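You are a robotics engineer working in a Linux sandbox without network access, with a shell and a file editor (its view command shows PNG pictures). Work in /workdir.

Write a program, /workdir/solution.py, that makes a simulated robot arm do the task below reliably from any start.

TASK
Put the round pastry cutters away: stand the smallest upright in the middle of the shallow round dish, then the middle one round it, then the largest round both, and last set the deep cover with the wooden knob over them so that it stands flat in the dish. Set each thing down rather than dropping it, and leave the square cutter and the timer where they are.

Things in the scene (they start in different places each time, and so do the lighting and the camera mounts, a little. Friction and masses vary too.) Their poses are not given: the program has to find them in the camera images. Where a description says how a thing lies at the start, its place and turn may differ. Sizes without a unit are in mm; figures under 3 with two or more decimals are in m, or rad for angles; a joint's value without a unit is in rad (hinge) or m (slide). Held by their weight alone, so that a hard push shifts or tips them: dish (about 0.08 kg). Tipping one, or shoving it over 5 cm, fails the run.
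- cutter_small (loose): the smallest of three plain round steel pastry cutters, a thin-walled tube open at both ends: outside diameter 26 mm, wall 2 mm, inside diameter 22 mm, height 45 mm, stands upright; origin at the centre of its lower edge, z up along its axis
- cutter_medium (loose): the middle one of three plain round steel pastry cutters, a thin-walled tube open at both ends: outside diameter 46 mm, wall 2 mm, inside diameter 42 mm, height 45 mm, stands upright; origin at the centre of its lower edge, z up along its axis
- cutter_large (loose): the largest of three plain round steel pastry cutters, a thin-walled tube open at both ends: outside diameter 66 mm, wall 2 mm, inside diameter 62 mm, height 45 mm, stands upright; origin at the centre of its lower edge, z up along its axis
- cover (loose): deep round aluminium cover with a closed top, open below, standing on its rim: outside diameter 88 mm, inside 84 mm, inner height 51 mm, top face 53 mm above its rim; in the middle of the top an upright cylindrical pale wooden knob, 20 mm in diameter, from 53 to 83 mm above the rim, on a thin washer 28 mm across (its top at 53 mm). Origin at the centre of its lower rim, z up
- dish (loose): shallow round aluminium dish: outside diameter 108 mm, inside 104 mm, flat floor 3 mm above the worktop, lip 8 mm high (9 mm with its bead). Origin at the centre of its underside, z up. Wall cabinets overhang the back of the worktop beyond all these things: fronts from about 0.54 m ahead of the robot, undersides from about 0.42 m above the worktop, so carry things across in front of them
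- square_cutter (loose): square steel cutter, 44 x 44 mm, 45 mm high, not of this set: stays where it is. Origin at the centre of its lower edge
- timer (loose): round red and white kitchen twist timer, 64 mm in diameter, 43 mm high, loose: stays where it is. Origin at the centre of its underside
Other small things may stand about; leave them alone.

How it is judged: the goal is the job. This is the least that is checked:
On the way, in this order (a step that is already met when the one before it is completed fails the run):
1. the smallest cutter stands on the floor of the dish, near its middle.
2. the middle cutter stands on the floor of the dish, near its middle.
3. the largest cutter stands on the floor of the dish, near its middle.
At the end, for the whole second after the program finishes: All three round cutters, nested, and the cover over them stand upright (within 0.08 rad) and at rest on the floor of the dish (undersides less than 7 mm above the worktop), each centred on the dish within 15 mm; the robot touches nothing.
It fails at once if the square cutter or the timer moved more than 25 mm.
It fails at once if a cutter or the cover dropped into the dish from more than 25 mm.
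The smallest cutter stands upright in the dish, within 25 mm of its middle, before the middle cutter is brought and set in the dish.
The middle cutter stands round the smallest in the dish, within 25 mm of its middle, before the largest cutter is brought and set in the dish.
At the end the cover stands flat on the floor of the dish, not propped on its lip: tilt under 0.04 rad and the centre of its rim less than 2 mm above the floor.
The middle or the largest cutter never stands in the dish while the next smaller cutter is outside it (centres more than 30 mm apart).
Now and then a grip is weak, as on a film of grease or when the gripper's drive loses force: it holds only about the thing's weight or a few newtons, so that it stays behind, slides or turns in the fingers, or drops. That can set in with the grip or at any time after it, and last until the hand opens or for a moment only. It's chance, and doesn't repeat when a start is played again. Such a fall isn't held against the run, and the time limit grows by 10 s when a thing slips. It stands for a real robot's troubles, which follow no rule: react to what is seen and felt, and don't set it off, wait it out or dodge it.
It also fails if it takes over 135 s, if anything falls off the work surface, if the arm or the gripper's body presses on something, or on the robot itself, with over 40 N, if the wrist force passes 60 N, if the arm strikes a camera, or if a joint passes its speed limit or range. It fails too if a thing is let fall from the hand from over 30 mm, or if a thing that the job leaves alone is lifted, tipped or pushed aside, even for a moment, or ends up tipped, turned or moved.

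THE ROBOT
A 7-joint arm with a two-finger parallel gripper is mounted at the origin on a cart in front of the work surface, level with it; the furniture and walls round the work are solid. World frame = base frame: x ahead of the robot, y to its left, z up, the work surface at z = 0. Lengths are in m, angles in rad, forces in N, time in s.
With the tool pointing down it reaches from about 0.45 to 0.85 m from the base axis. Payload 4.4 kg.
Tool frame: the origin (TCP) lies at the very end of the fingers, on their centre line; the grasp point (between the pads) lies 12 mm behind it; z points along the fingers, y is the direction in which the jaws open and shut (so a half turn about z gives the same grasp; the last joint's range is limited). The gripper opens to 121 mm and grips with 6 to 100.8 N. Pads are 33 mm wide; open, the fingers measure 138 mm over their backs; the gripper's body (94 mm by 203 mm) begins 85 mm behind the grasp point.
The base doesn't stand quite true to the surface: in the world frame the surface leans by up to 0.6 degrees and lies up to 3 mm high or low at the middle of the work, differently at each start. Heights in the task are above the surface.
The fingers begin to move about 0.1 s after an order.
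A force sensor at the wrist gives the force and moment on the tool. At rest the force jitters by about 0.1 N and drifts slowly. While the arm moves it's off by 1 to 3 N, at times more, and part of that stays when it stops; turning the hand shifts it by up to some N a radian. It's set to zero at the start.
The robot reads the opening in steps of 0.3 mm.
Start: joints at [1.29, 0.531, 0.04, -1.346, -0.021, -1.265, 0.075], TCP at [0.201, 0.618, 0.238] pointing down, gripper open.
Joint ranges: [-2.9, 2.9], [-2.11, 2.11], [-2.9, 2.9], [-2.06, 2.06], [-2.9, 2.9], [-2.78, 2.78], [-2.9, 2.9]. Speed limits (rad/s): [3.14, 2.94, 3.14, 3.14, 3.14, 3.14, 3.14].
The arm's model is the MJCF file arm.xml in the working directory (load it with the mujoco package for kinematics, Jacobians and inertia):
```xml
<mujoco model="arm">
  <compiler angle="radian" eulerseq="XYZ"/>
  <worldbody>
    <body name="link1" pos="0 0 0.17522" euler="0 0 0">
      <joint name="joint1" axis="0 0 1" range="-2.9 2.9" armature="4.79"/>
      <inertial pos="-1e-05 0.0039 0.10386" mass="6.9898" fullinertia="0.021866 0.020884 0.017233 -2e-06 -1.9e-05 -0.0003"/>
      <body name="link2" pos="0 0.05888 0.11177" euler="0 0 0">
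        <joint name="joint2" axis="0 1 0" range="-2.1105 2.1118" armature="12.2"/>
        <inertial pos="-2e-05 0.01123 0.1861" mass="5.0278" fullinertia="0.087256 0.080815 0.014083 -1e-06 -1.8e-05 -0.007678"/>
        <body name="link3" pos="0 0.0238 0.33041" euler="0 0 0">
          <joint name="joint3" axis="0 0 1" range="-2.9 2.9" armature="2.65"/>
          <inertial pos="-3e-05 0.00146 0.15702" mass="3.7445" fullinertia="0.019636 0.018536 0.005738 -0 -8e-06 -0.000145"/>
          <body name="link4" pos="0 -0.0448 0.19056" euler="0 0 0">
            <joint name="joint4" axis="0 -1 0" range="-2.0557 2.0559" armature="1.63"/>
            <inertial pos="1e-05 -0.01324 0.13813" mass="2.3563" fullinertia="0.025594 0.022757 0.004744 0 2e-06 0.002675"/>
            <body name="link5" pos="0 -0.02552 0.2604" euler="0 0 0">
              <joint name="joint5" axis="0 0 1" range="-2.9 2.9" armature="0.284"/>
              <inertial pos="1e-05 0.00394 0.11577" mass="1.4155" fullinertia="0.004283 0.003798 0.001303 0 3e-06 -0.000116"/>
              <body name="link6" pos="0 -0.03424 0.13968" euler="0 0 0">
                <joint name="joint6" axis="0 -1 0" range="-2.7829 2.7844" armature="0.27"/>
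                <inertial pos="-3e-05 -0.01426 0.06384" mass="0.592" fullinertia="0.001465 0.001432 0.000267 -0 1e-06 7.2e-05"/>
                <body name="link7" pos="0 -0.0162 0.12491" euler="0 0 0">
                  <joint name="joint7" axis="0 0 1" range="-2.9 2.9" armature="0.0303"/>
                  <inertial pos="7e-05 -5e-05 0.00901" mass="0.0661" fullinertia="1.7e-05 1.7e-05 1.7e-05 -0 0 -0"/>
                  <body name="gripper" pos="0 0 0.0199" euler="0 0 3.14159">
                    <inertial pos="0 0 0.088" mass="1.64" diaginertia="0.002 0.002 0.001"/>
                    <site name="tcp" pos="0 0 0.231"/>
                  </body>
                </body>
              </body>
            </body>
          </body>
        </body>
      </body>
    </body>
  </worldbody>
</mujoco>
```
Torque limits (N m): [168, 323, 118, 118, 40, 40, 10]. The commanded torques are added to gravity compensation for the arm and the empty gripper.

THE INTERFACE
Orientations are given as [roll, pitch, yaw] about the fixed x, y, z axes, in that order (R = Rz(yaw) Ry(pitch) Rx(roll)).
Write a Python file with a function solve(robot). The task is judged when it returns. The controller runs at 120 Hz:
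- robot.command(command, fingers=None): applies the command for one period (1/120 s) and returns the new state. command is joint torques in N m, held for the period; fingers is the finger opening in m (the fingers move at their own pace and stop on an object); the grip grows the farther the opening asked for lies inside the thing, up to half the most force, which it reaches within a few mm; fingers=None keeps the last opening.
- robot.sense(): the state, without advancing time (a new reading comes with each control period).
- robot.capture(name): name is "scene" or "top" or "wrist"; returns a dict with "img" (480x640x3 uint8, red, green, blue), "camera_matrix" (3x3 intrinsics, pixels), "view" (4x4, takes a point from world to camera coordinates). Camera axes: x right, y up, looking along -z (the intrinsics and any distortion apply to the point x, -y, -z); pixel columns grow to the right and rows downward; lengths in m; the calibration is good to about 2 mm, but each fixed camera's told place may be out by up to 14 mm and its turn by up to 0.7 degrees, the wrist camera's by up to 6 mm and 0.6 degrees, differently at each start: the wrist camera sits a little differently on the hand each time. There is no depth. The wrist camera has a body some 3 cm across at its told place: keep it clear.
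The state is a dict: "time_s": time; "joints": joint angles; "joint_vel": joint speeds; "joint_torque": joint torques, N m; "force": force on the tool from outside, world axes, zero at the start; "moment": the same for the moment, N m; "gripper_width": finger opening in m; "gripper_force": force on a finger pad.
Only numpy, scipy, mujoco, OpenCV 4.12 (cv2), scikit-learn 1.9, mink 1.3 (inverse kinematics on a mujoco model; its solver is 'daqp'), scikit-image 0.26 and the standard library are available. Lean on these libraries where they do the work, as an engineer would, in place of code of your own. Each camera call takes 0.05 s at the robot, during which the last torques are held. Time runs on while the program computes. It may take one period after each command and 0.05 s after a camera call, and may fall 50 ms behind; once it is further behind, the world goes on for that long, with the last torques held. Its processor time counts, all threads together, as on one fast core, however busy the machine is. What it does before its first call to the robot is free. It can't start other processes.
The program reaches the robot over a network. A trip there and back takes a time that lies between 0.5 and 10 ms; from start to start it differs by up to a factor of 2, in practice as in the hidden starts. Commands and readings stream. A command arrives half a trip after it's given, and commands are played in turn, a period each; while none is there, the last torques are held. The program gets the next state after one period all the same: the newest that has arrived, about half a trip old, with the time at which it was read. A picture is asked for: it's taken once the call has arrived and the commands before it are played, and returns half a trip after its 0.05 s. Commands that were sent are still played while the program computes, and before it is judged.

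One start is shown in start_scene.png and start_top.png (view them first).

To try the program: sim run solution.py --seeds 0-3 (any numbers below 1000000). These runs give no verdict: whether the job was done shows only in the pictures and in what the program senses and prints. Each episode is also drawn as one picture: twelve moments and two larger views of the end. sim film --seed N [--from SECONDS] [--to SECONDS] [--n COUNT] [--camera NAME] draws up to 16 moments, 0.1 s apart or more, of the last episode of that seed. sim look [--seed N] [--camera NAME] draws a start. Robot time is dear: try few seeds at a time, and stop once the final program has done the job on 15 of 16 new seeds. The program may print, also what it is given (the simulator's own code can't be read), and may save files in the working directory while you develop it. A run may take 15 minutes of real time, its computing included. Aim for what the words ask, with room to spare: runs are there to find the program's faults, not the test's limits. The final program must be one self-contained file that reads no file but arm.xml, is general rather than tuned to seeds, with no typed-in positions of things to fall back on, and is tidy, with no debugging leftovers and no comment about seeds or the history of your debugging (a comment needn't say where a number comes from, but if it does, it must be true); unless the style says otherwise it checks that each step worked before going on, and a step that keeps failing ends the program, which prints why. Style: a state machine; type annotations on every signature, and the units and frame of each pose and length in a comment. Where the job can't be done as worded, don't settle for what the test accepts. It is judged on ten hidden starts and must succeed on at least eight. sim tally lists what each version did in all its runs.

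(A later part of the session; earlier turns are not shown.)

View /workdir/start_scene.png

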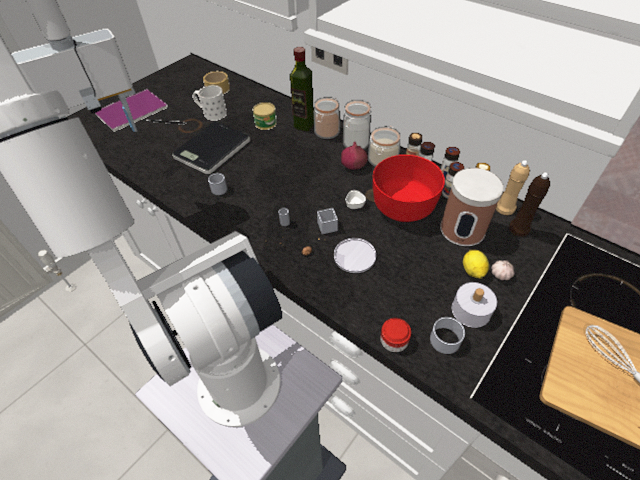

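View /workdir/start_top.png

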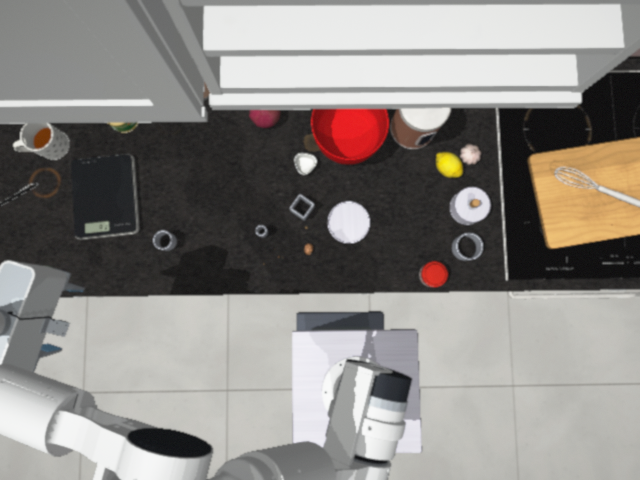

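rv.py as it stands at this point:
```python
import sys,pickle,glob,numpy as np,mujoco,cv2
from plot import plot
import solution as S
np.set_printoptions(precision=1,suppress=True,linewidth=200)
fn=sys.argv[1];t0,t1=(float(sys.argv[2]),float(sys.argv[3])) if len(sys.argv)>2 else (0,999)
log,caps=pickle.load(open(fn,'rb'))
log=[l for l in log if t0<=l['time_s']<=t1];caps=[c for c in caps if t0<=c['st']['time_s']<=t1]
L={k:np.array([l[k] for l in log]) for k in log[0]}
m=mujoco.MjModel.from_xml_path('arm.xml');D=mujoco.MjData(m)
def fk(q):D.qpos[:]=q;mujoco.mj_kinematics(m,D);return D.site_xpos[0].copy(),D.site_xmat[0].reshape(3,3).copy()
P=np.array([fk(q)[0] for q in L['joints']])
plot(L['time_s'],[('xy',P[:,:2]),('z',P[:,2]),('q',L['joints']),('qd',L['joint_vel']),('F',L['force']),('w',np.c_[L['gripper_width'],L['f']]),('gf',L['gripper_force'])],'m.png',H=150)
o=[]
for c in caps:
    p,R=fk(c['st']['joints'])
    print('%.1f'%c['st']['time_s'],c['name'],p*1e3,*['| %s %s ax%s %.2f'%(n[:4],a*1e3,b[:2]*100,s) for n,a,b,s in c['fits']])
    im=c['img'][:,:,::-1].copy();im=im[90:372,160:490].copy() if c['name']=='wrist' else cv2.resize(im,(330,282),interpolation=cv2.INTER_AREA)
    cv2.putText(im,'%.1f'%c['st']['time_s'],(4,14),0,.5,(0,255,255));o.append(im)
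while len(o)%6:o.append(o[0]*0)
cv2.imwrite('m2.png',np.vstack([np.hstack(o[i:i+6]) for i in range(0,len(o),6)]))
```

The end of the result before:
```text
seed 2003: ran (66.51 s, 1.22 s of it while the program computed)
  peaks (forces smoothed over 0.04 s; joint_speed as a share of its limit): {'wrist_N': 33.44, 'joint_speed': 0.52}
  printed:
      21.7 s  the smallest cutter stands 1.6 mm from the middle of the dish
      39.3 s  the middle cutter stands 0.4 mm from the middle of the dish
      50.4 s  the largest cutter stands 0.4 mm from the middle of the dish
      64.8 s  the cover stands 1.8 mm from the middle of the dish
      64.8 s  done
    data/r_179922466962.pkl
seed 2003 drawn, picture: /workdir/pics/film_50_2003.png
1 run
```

```bash
cd /workdir && python rv.py data/r_179922466962.pkl 53 66
```

View /workdir/m.png

```text
56.1 wrist [423.4 -18.5  62.3] | cove [423.7 -19.2   1.4] ax[-1.7  0.1] 0.81
59.9 wrist [443.9 353.6 131.1] | cove [441.7 353.   70. ] ax[ 2.2 -0. ] 0.77
64.8 wrist [443.9 353.4 115.1] | cove [443.6 352.8  -8.4] ax[0. 0.] 0.79 | cove [443.6 352.7  -8.2] ax[0. 0.] 0.79 | cove [443.4 352.   -8.7] ax[0.2 1.4] 0.80
```

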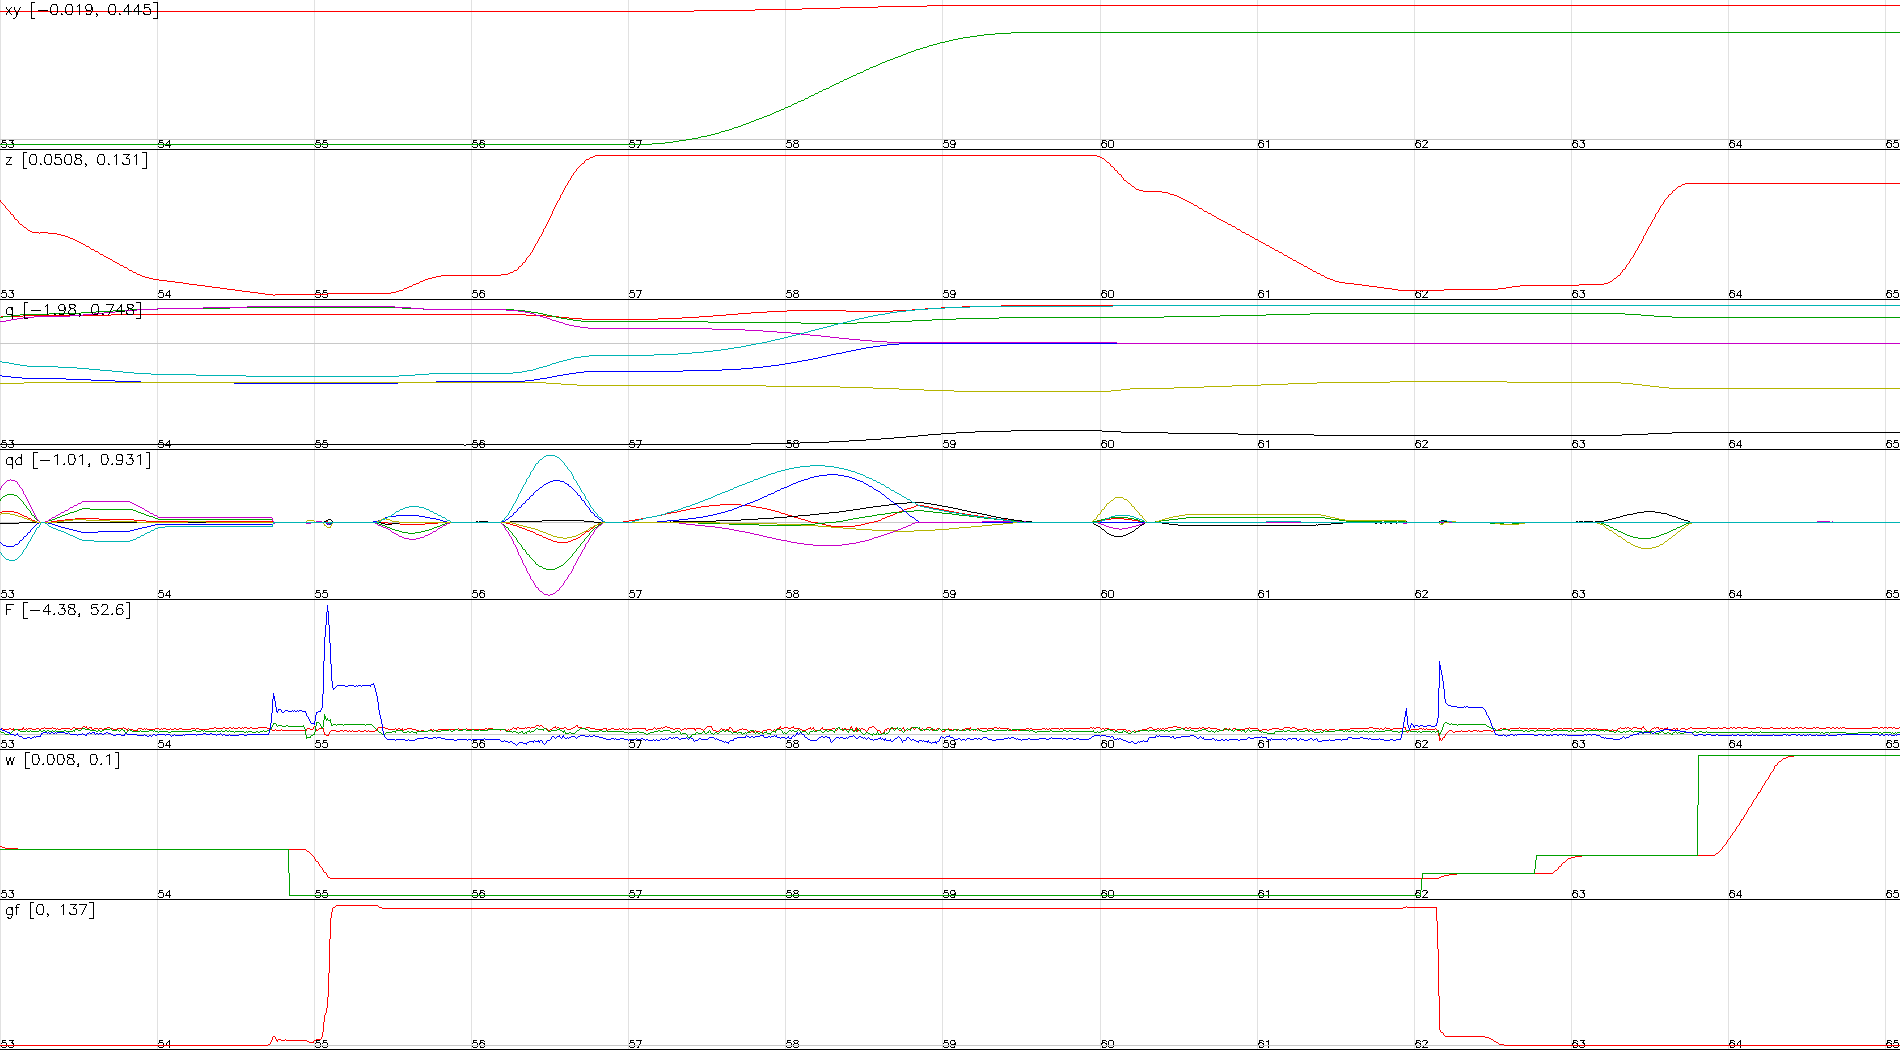

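```bash
cd /workdir && md5sum solution.py && sim run solution.py --seeds 3000-3003
```

```text
2bd41f7ae38f014d595002d8aafb41fc  solution.py
seed 3000: ran (63.98 s, 1.18 s of it while the program computed)
  peaks (forces smoothed over 0.04 s; joint_speed as a share of its limit): {'wrist_N': 7.67, 'joint_speed': 0.51}
  printed:
      11.6 s  the fingers didn't close firmly on the smallest cutter
      24.1 s  the smallest cutter stands 0.9 mm from the middle of the dish
      35.5 s  the middle cutter stands 0.6 mm from the middle of the dish
      49.5 s  the largest cutter stands 0.7 mm from the middle of the dish
      62.4 s  the cover stands 0.7 mm from the middle of the dish
      62.4 s  done
seed 3001: ran (60.33 s, 1.18 s of it while the program computed)
  peaks (forces smoothed over 0.04 s; joint_speed as a share of its limit): {'wrist_N': 7.06, 'joint_speed': 0.52}
  printed:
      20.9 s  the smallest cutter stands 0.1 mm from the middle of the dish
      34.5 s  the middle cutter stands 0.3 mm from the middle of the dish
      46.2 s  the largest cutter stands 0.1 mm from the middle of the dish
      58.7 s  the cover stands 0.9 mm from the middle of the dish
      58.7 s  done
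seed 3002: ran (78.49 s, 1.48 s of it while the program computed)
  peaks (forces smoothed over 0.04 s; joint_speed as a share of its limit): {'wrist_N': 6.86, 'joint_speed': 0.51}
  printed:
      21.8 s  the smallest cutter stands 0.5 mm from the middle of the dish
      33.8 s  the middle cutter stands 0.9 mm from the middle of the dish
      39.8 s  the fingers didn't close firmly on the largest cutter
      44.5 s  the fingers didn't close firmly on the largest cutter
      61.1 s  the largest cutter stands 0.9 mm from the middle of the dish
      76.8 s  the cover stands 0.3 mm from the middle of the dish
      76.8 s  done
seed 3003: ran (62.59 s, 1.33 s of it while the program computed)
  peaks (forces smoothed over 0.04 s; joint_speed as a share of its limit): {'wrist_N': 8.52, 'joint_speed': 0.51}
  printed:
      18.1 s  the smallest cutter stands 0.2 mm from the middle of the dish
      29.7 s  the middle cutter stands 2.9 mm from the middle of the dish
      44.1 s  the largest cutter stands 1.5 mm from the middle of the dish
      60.9 s  the cover stands 2.9 mm from the middle of the dish
      60.9 s  done
seed 3000 drawn, picture: /workdir/pics/film_54_3000.png
seed 3001 drawn, picture: /workdir/pics/film_54_3001.png
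seed 3002 drawn, picture: /workdir/pics/film_54_3002.png
seed 3003 drawn, picture: /workdir/pics/film_54_3003.png
4 run
```

```bash
cd /workdir && sim run solution.py --seeds 3004-3007
```

```text
seed 3004: ran (68.98 s, 1.45 s of it while the program computed)
  peaks (forces smoothed over 0.04 s; joint_speed as a share of its limit): {'wrist_N': 7.35, 'joint_speed': 0.51}
  printed:
      19.1 s  the smallest cutter stands 1.1 mm from the middle of the dish
      35.4 s  the middle cutter stands 1.2 mm from the middle of the dish
      52.9 s  the largest cutter stands 0.8 mm from the middle of the dish
      67.3 s  the cover stands 0.9 mm from the middle of the dish
      67.3 s  done
seed 3005: ran (64.63 s, 1.34 s of it while the program computed)
  peaks (forces smoothed over 0.04 s; joint_speed as a share of its limit): {'wrist_N': 6.37, 'joint_speed': 0.51}
  printed:
      21.8 s  the smallest cutter stands 0.8 mm from the middle of the dish
      35.1 s  the middle cutter stands 0.5 mm from the middle of the dish
      49.6 s  the largest cutter stands 0.5 mm from the middle of the dish
      63.0 s  the cover stands 0.8 mm from the middle of the dish
      63.0 s  done
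seed 3006: ran (62.37 s, 1.24 s of it while the program computed)
  peaks (forces smoothed over 0.04 s; joint_speed as a share of its limit): {'wrist_N': 8.37, 'joint_speed': 0.52}
  printed:
      19.8 s  the smallest cutter stands 0.7 mm from the middle of the dish
      35.2 s  the middle cutter stands 0.9 mm from the middle of the dish
      47.5 s  the largest cutter stands 1.1 mm from the middle of the dish
      60.7 s  the cover stands 0.8 mm from the middle of the dish
      60.7 s  done
seed 3007: ran (59.86 s, 1.18 s of it while the program computed)
  peaks (forces smoothed over 0.04 s; joint_speed as a share of its limit): {'wrist_N': 6.89, 'joint_speed': 0.51}
  printed:
      19.3 s  the smallest cutter stands 1.2 mm from the middle of the dish
      33.5 s  the middle cutter stands 1.0 mm from the middle of the dish
      45.3 s  the largest cutter stands 0.8 mm from the middle of the dish
      58.2 s  the cover stands 2.1 mm from the middle of the dish
      58.2 s  done
seed 3004 drawn, picture: /workdir/pics/film_58_3004.png
seed 3005 drawn, picture: /workdir/pics/film_58_3005.png
seed 3006 drawn, picture: /workdir/pics/film_58_3006.png
seed 3007 drawn, picture: /workdir/pics/film_58_3007.png
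4 run
```

```bash
cd /workdir && sim run solution.py --seeds 3008-3011
```

```text
seed 3008: ran (58.56 s, 1.38 s of it while the program computed)
  peaks (forces smoothed over 0.04 s; joint_speed as a share of its limit): {'wrist_N': 8.78, 'joint_speed': 0.51}
  printed:
      19.7 s  the smallest cutter stands 1.4 mm from the middle of the dish
      30.9 s  the middle cutter stands 1.1 mm from the middle of the dish
      44.0 s  the largest cutter stands 1.2 mm from the middle of the dish
      56.9 s  the cover stands 1.0 mm from the middle of the dish
      56.9 s  done
seed 3009: ran (62.19 s, 1.15 s of it while the program computed)
  peaks (forces smoothed over 0.04 s; joint_speed as a share of its limit): {'wrist_N': 7.36, 'joint_speed': 0.51}
  printed:
      12.1 s  the grip on the smallest cutter weakened on the way
      21.7 s  the smallest cutter stands 1.1 mm from the middle of the dish
      33.9 s  the middle cutter stands 0.5 mm from the middle of the dish
      45.5 s  the largest cutter stands 0.3 mm from the middle of the dish
      60.6 s  the cover stands 0.8 mm from the middle of the dish
      60.6 s  done
seed 3010: ran (69.83 s, 1.42 s of it while the program computed)
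  peaks (forces smoothed over 0.04 s; joint_speed as a share of its limit): {'wrist_N': 8.34, 'joint_speed': 0.51}
  printed:
      22.4 s  the smallest cutter stands 0.1 mm from the middle of the dish
      37.0 s  the middle cutter stands 0.0 mm from the middle of the dish
      54.0 s  the largest cutter stands 0.3 mm from the middle of the dish
      68.2 s  the cover stands 0.6 mm from the middle of the dish
      68.2 s  done
seed 3011: ran (59.42 s, 1.39 s of it while the program computed)
  peaks (forces smoothed over 0.04 s; joint_speed as a share of its limit): {'wrist_N': 7.23, 'joint_speed': 0.51}
  printed:
      18.1 s  the smallest cutter stands 1.2 mm from the middle of the dish
      32.2 s  the middle cutter stands 1.3 mm from the middle of the dish
      43.8 s  the largest cutter stands 0.8 mm from the middle of the dish
      57.8 s  the cover stands 1.5 mm from the middle of the dish
      57.8 s  done
seed 3008 drawn, picture: /workdir/pics/film_62_3008.png
seed 3009 drawn, picture: /workdir/pics/film_62_3009.png
seed 3010 drawn, picture: /workdir/pics/film_62_3010.png
seed 3011 drawn, picture: /workdir/pics/film_62_3011.png
4 run
```

```bash
cd /workdir && md5sum solution.py && sim tally | tail -3 && ls pics | grep _30
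```

```text
2bd41f7ae38f014d595002d8aafb41fc  solution.py
version 16, solution.py: 4 runs, on seeds 2000-2003; peak wrist force 10 N, highest fall 0 mm, largest shift of a thing to be left alone 0 mm
version 17, devt.py: 1 runs, on seeds 2003; peak wrist force 33 N, highest fall 0 mm, largest shift of a thing to be left alone 0 mm
version 18, solution.py as it stands: 12 runs, on seeds 3000-3011; peak wrist force 9 N, highest fall 0 mm, largest shift of a thing to be left alone 0 mm
film_54_3000.png
film_54_3001.png
film_54_3002.png
film_54_3003.png
film_58_3004.png
film_58_3005.png
film_58_3006.png
film_58_3007.png
film_62_3008.png
film_62_3009.png
film_62_3010.png
film_62_3011.png
```

```bash
cd /workdir && sim run solution.py --seeds 3012-3015; sim tally | tail -1
```

```text
seed 3012: ran (74.59 s, 1.41 s of it while the program computed)
  peaks (forces smoothed over 0.04 s; joint_speed as a share of its limit): {'wrist_N': 6.91, 'joint_speed': 0.51}
  printed:
      11.5 s  the grip on the smallest cutter failed as it was lifted
      28.6 s  the smallest cutter stands 1.4 mm from the middle of the dish
      40.5 s  the middle cutter stands 1.4 mm from the middle of the dish
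      58.6 s  the largest cutter stands 0.9 mm from the middle of the dish
      66.6 s  the grip on the cover weakened on the way
      73.0 s  the cover stands 1.0 mm from the middle of the dish
      73.0 s  done
seed 3013: ran (61.98 s, 1.21 s of it while the program computed)
  peaks (forces smoothed over 0.04 s; joint_speed as a share of its limit): {'wrist_N': 9.44, 'joint_speed': 0.51}
  printed:
      22.1 s  the smallest cutter stands 1.4 mm from the middle of the dish
      35.5 s  the middle cutter stands 1.4 mm from the middle of the dish
      46.7 s  the largest cutter stands 0.4 mm from the middle of the dish
      60.4 s  the cover stands 0.6 mm from the middle of the dish
      60.4 s  done
seed 3014: ran (57.72 s, 1.15 s of it while the program computed)
  peaks (forces smoothed over 0.04 s; joint_speed as a share of its limit): {'wrist_N': 7.05, 'joint_speed': 0.51}
  printed:
      16.3 s  the smallest cutter stands 0.6 mm from the middle of the dish
      29.3 s  the middle cutter stands 0.8 mm from the middle of the dish
      40.8 s  the largest cutter stands 0.7 mm from the middle of the dish
      56.1 s  the cover stands 0.4 mm from the middle of the dish
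      56.1 s  done
seed 3015: ran (65.25 s, 1.42 s of it while the program computed)
  peaks (forces smoothed over 0.04 s; joint_speed as a share of its limit): {'wrist_N': 6.04, 'joint_speed': 0.52}
  printed:
      21.6 s  the smallest cutter stands 0.2 mm from the middle of the dish
      33.9 s  the middle cutter stands 0.3 mm from the middle of the dish
      44.6 s  the largest cutter stands 0.2 mm from the middle of the dish
      55.1 s  the grip on the cover weakened on the way
      63.6 s  the cover stands 1.1 mm from the middle of the dish
      63.6 s  done
seed 3012 drawn, picture: /workdir/pics/film_66_3012.png
seed 3013 drawn, picture: /workdir/pics/film_66_3013.png
seed 3014 drawn, picture: /workdir/pics/film_66_3014.png
seed 3015 drawn, picture: /workdir/pics/film_66_3015.png
4 run
version 18, solution.py as it stands: 16 runs, on seeds 3000-3015; peak wrist force 9 N, highest fall 0 mm, largest shift of a thing to be left alone 0 mm
```

```bash
cd /workdir && python - <<'E'
import cv2,glob,numpy as np,ast
fs=sorted(glob.glob('pics/film_*_30??.png'),key=lambda f:f[-8:])
W,T=[],[]
for f in fs:
    im=cv2.imread(f)
    w=cv2.resize(im[790:1010,170:430],None,fx=1.5,fy=1.5,interpolation=cv2.INTER_CUBIC)
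    t=cv2.resize(np.hstack([im[30:200,60:270],im[480:650,960:1170]]),None,fx=1.15,fy=1.15,interpolation=cv2.INTER_CUBIC)
    for a,L in((w,W),(t,T)):cv2.putText(a,f[-8:-4],(4,18),0,.6,(0,255,255),2);L.append(a)
for n,L in(('ends_w.png',W),('ends_s.png',T)):cv2.imwrite(n,np.vstack([np.hstack(L[i:i+4]) for i in range(0,16,4)]))
s=open('solution.py').read();t=ast.parse(s)
print('unannotated:',[n.name for n in ast.walk(t) if isinstance(n,ast.FunctionDef) and (n.returns is None or any(a.annotation is None and a.arg!='self' for a in n.args.args))])
E
grep -n -i "seed\|debug\|pickle\|open(\|TODO" solution.py; wc -l solution.py; md5sum solution.py
```

View /workdir/ends_w.png

View /workdir/ends_s.png

```text
unannotated: []
994 solution.py
2bd41f7ae38f014d595002d8aafb41fc  solution.py
```

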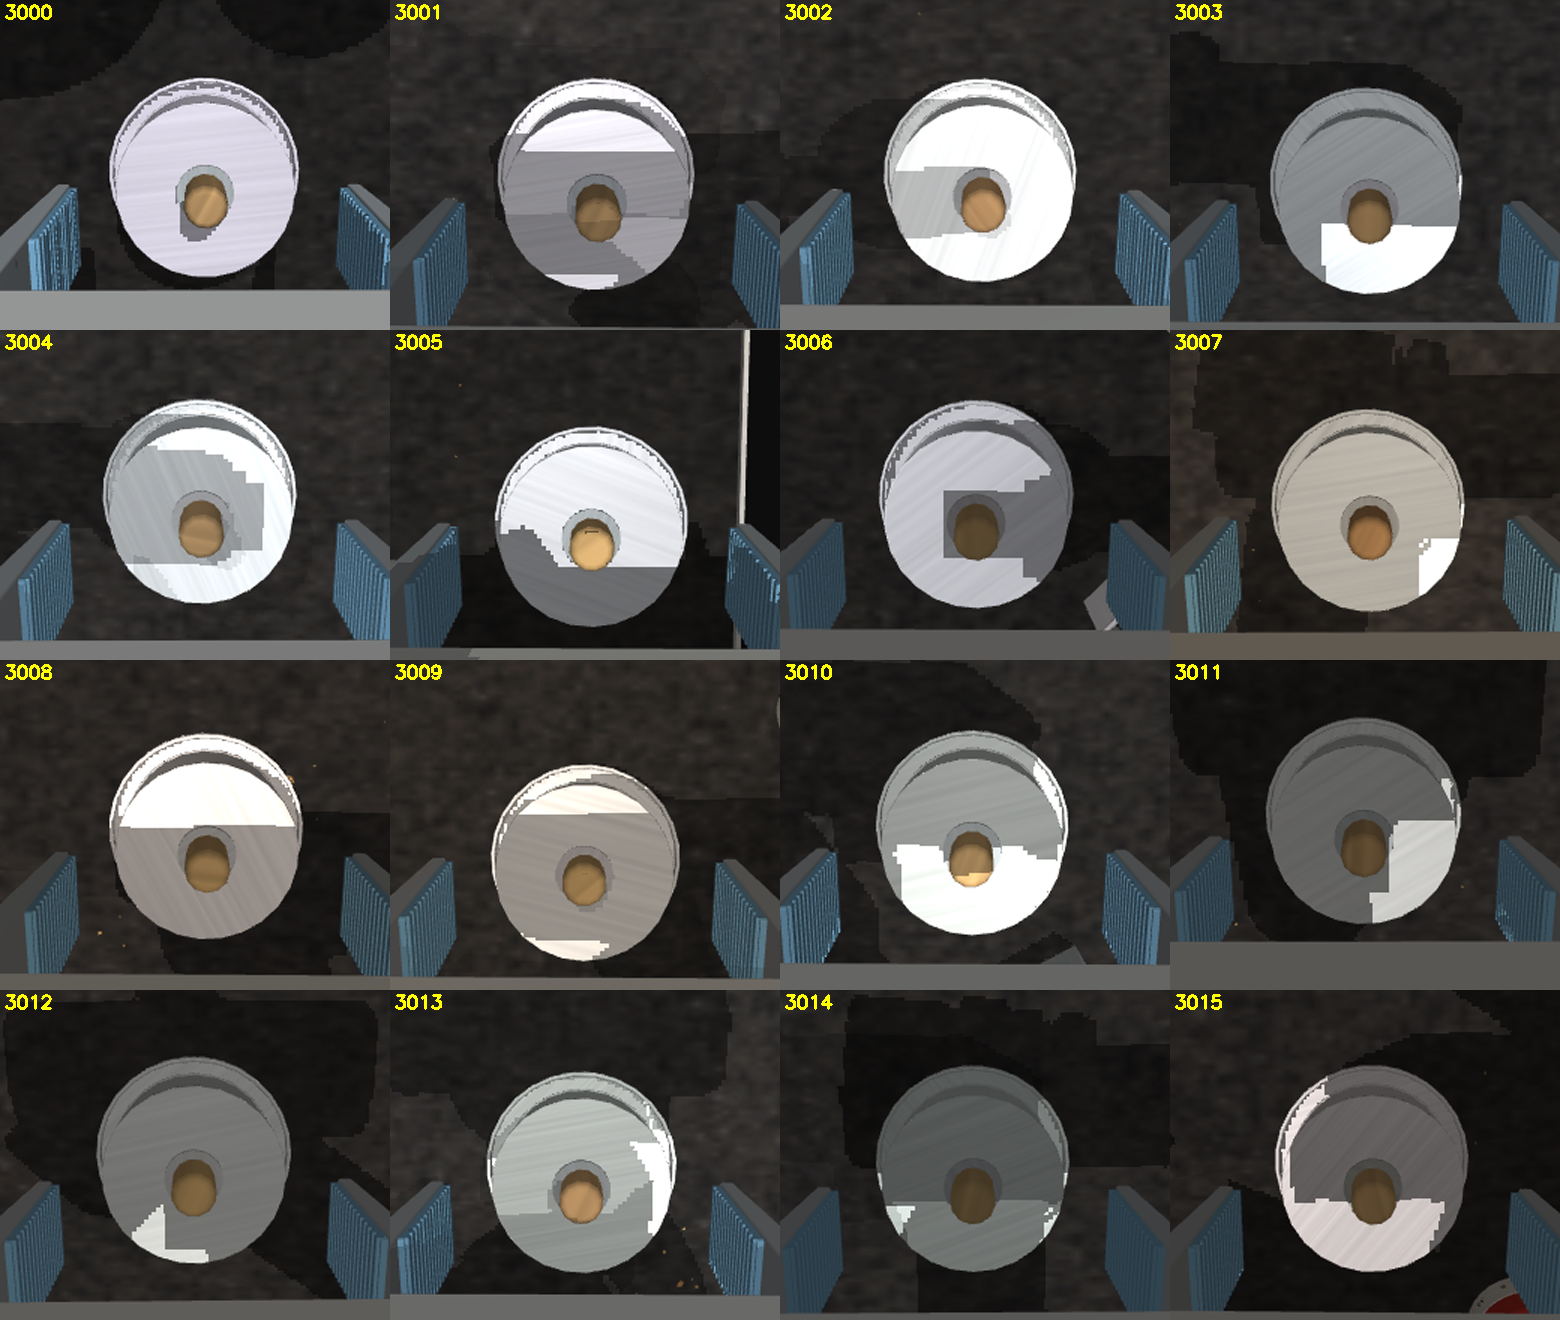

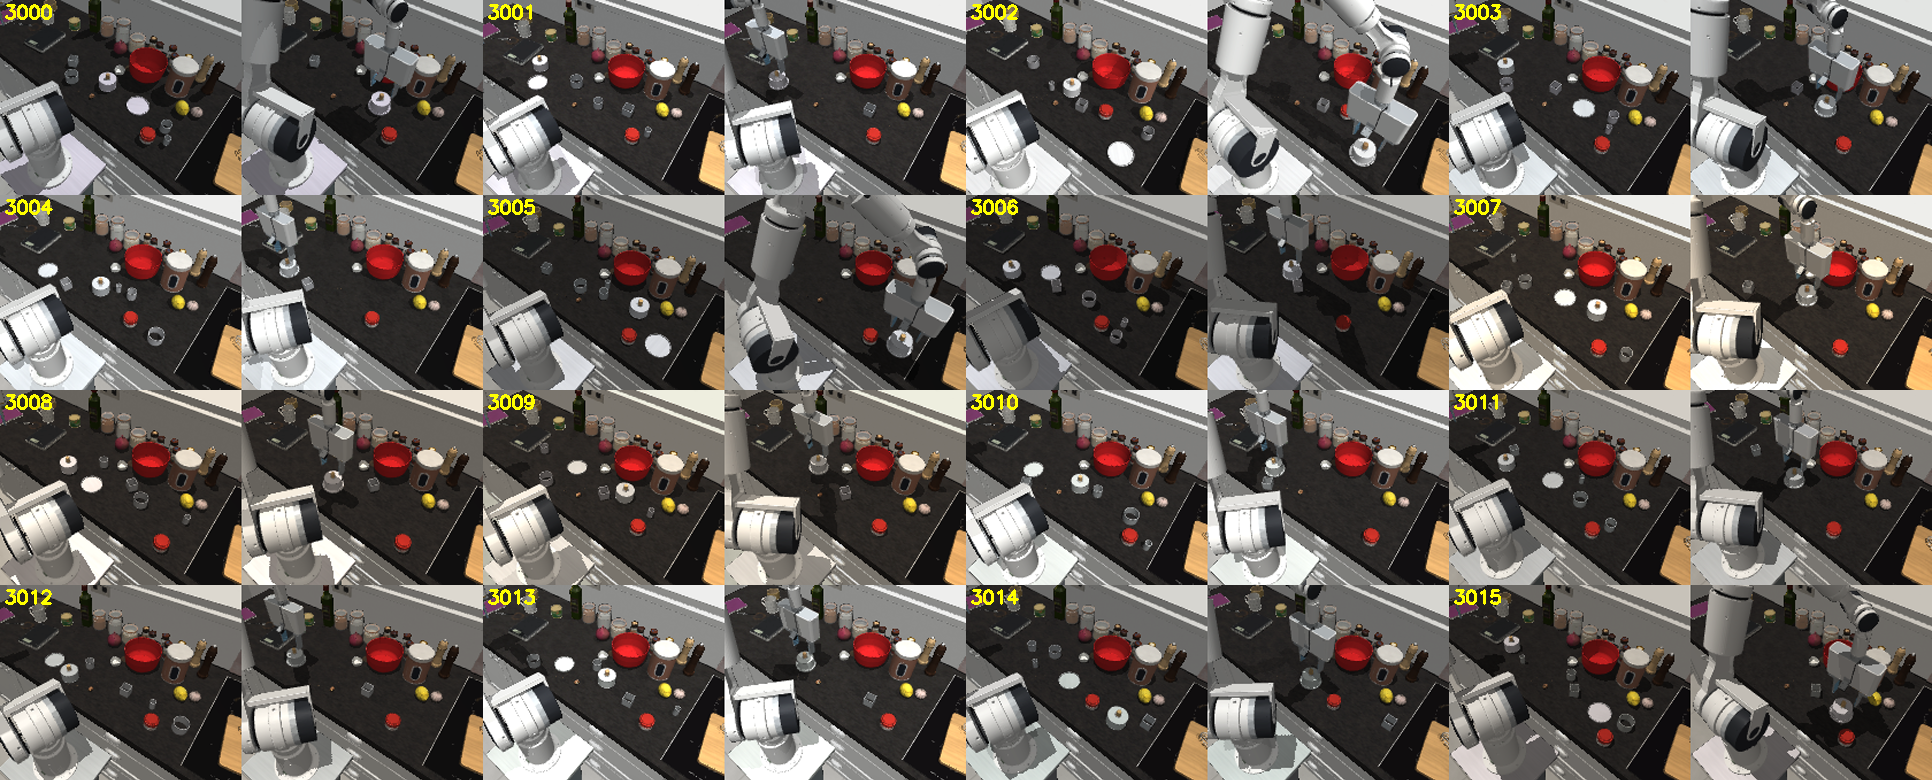

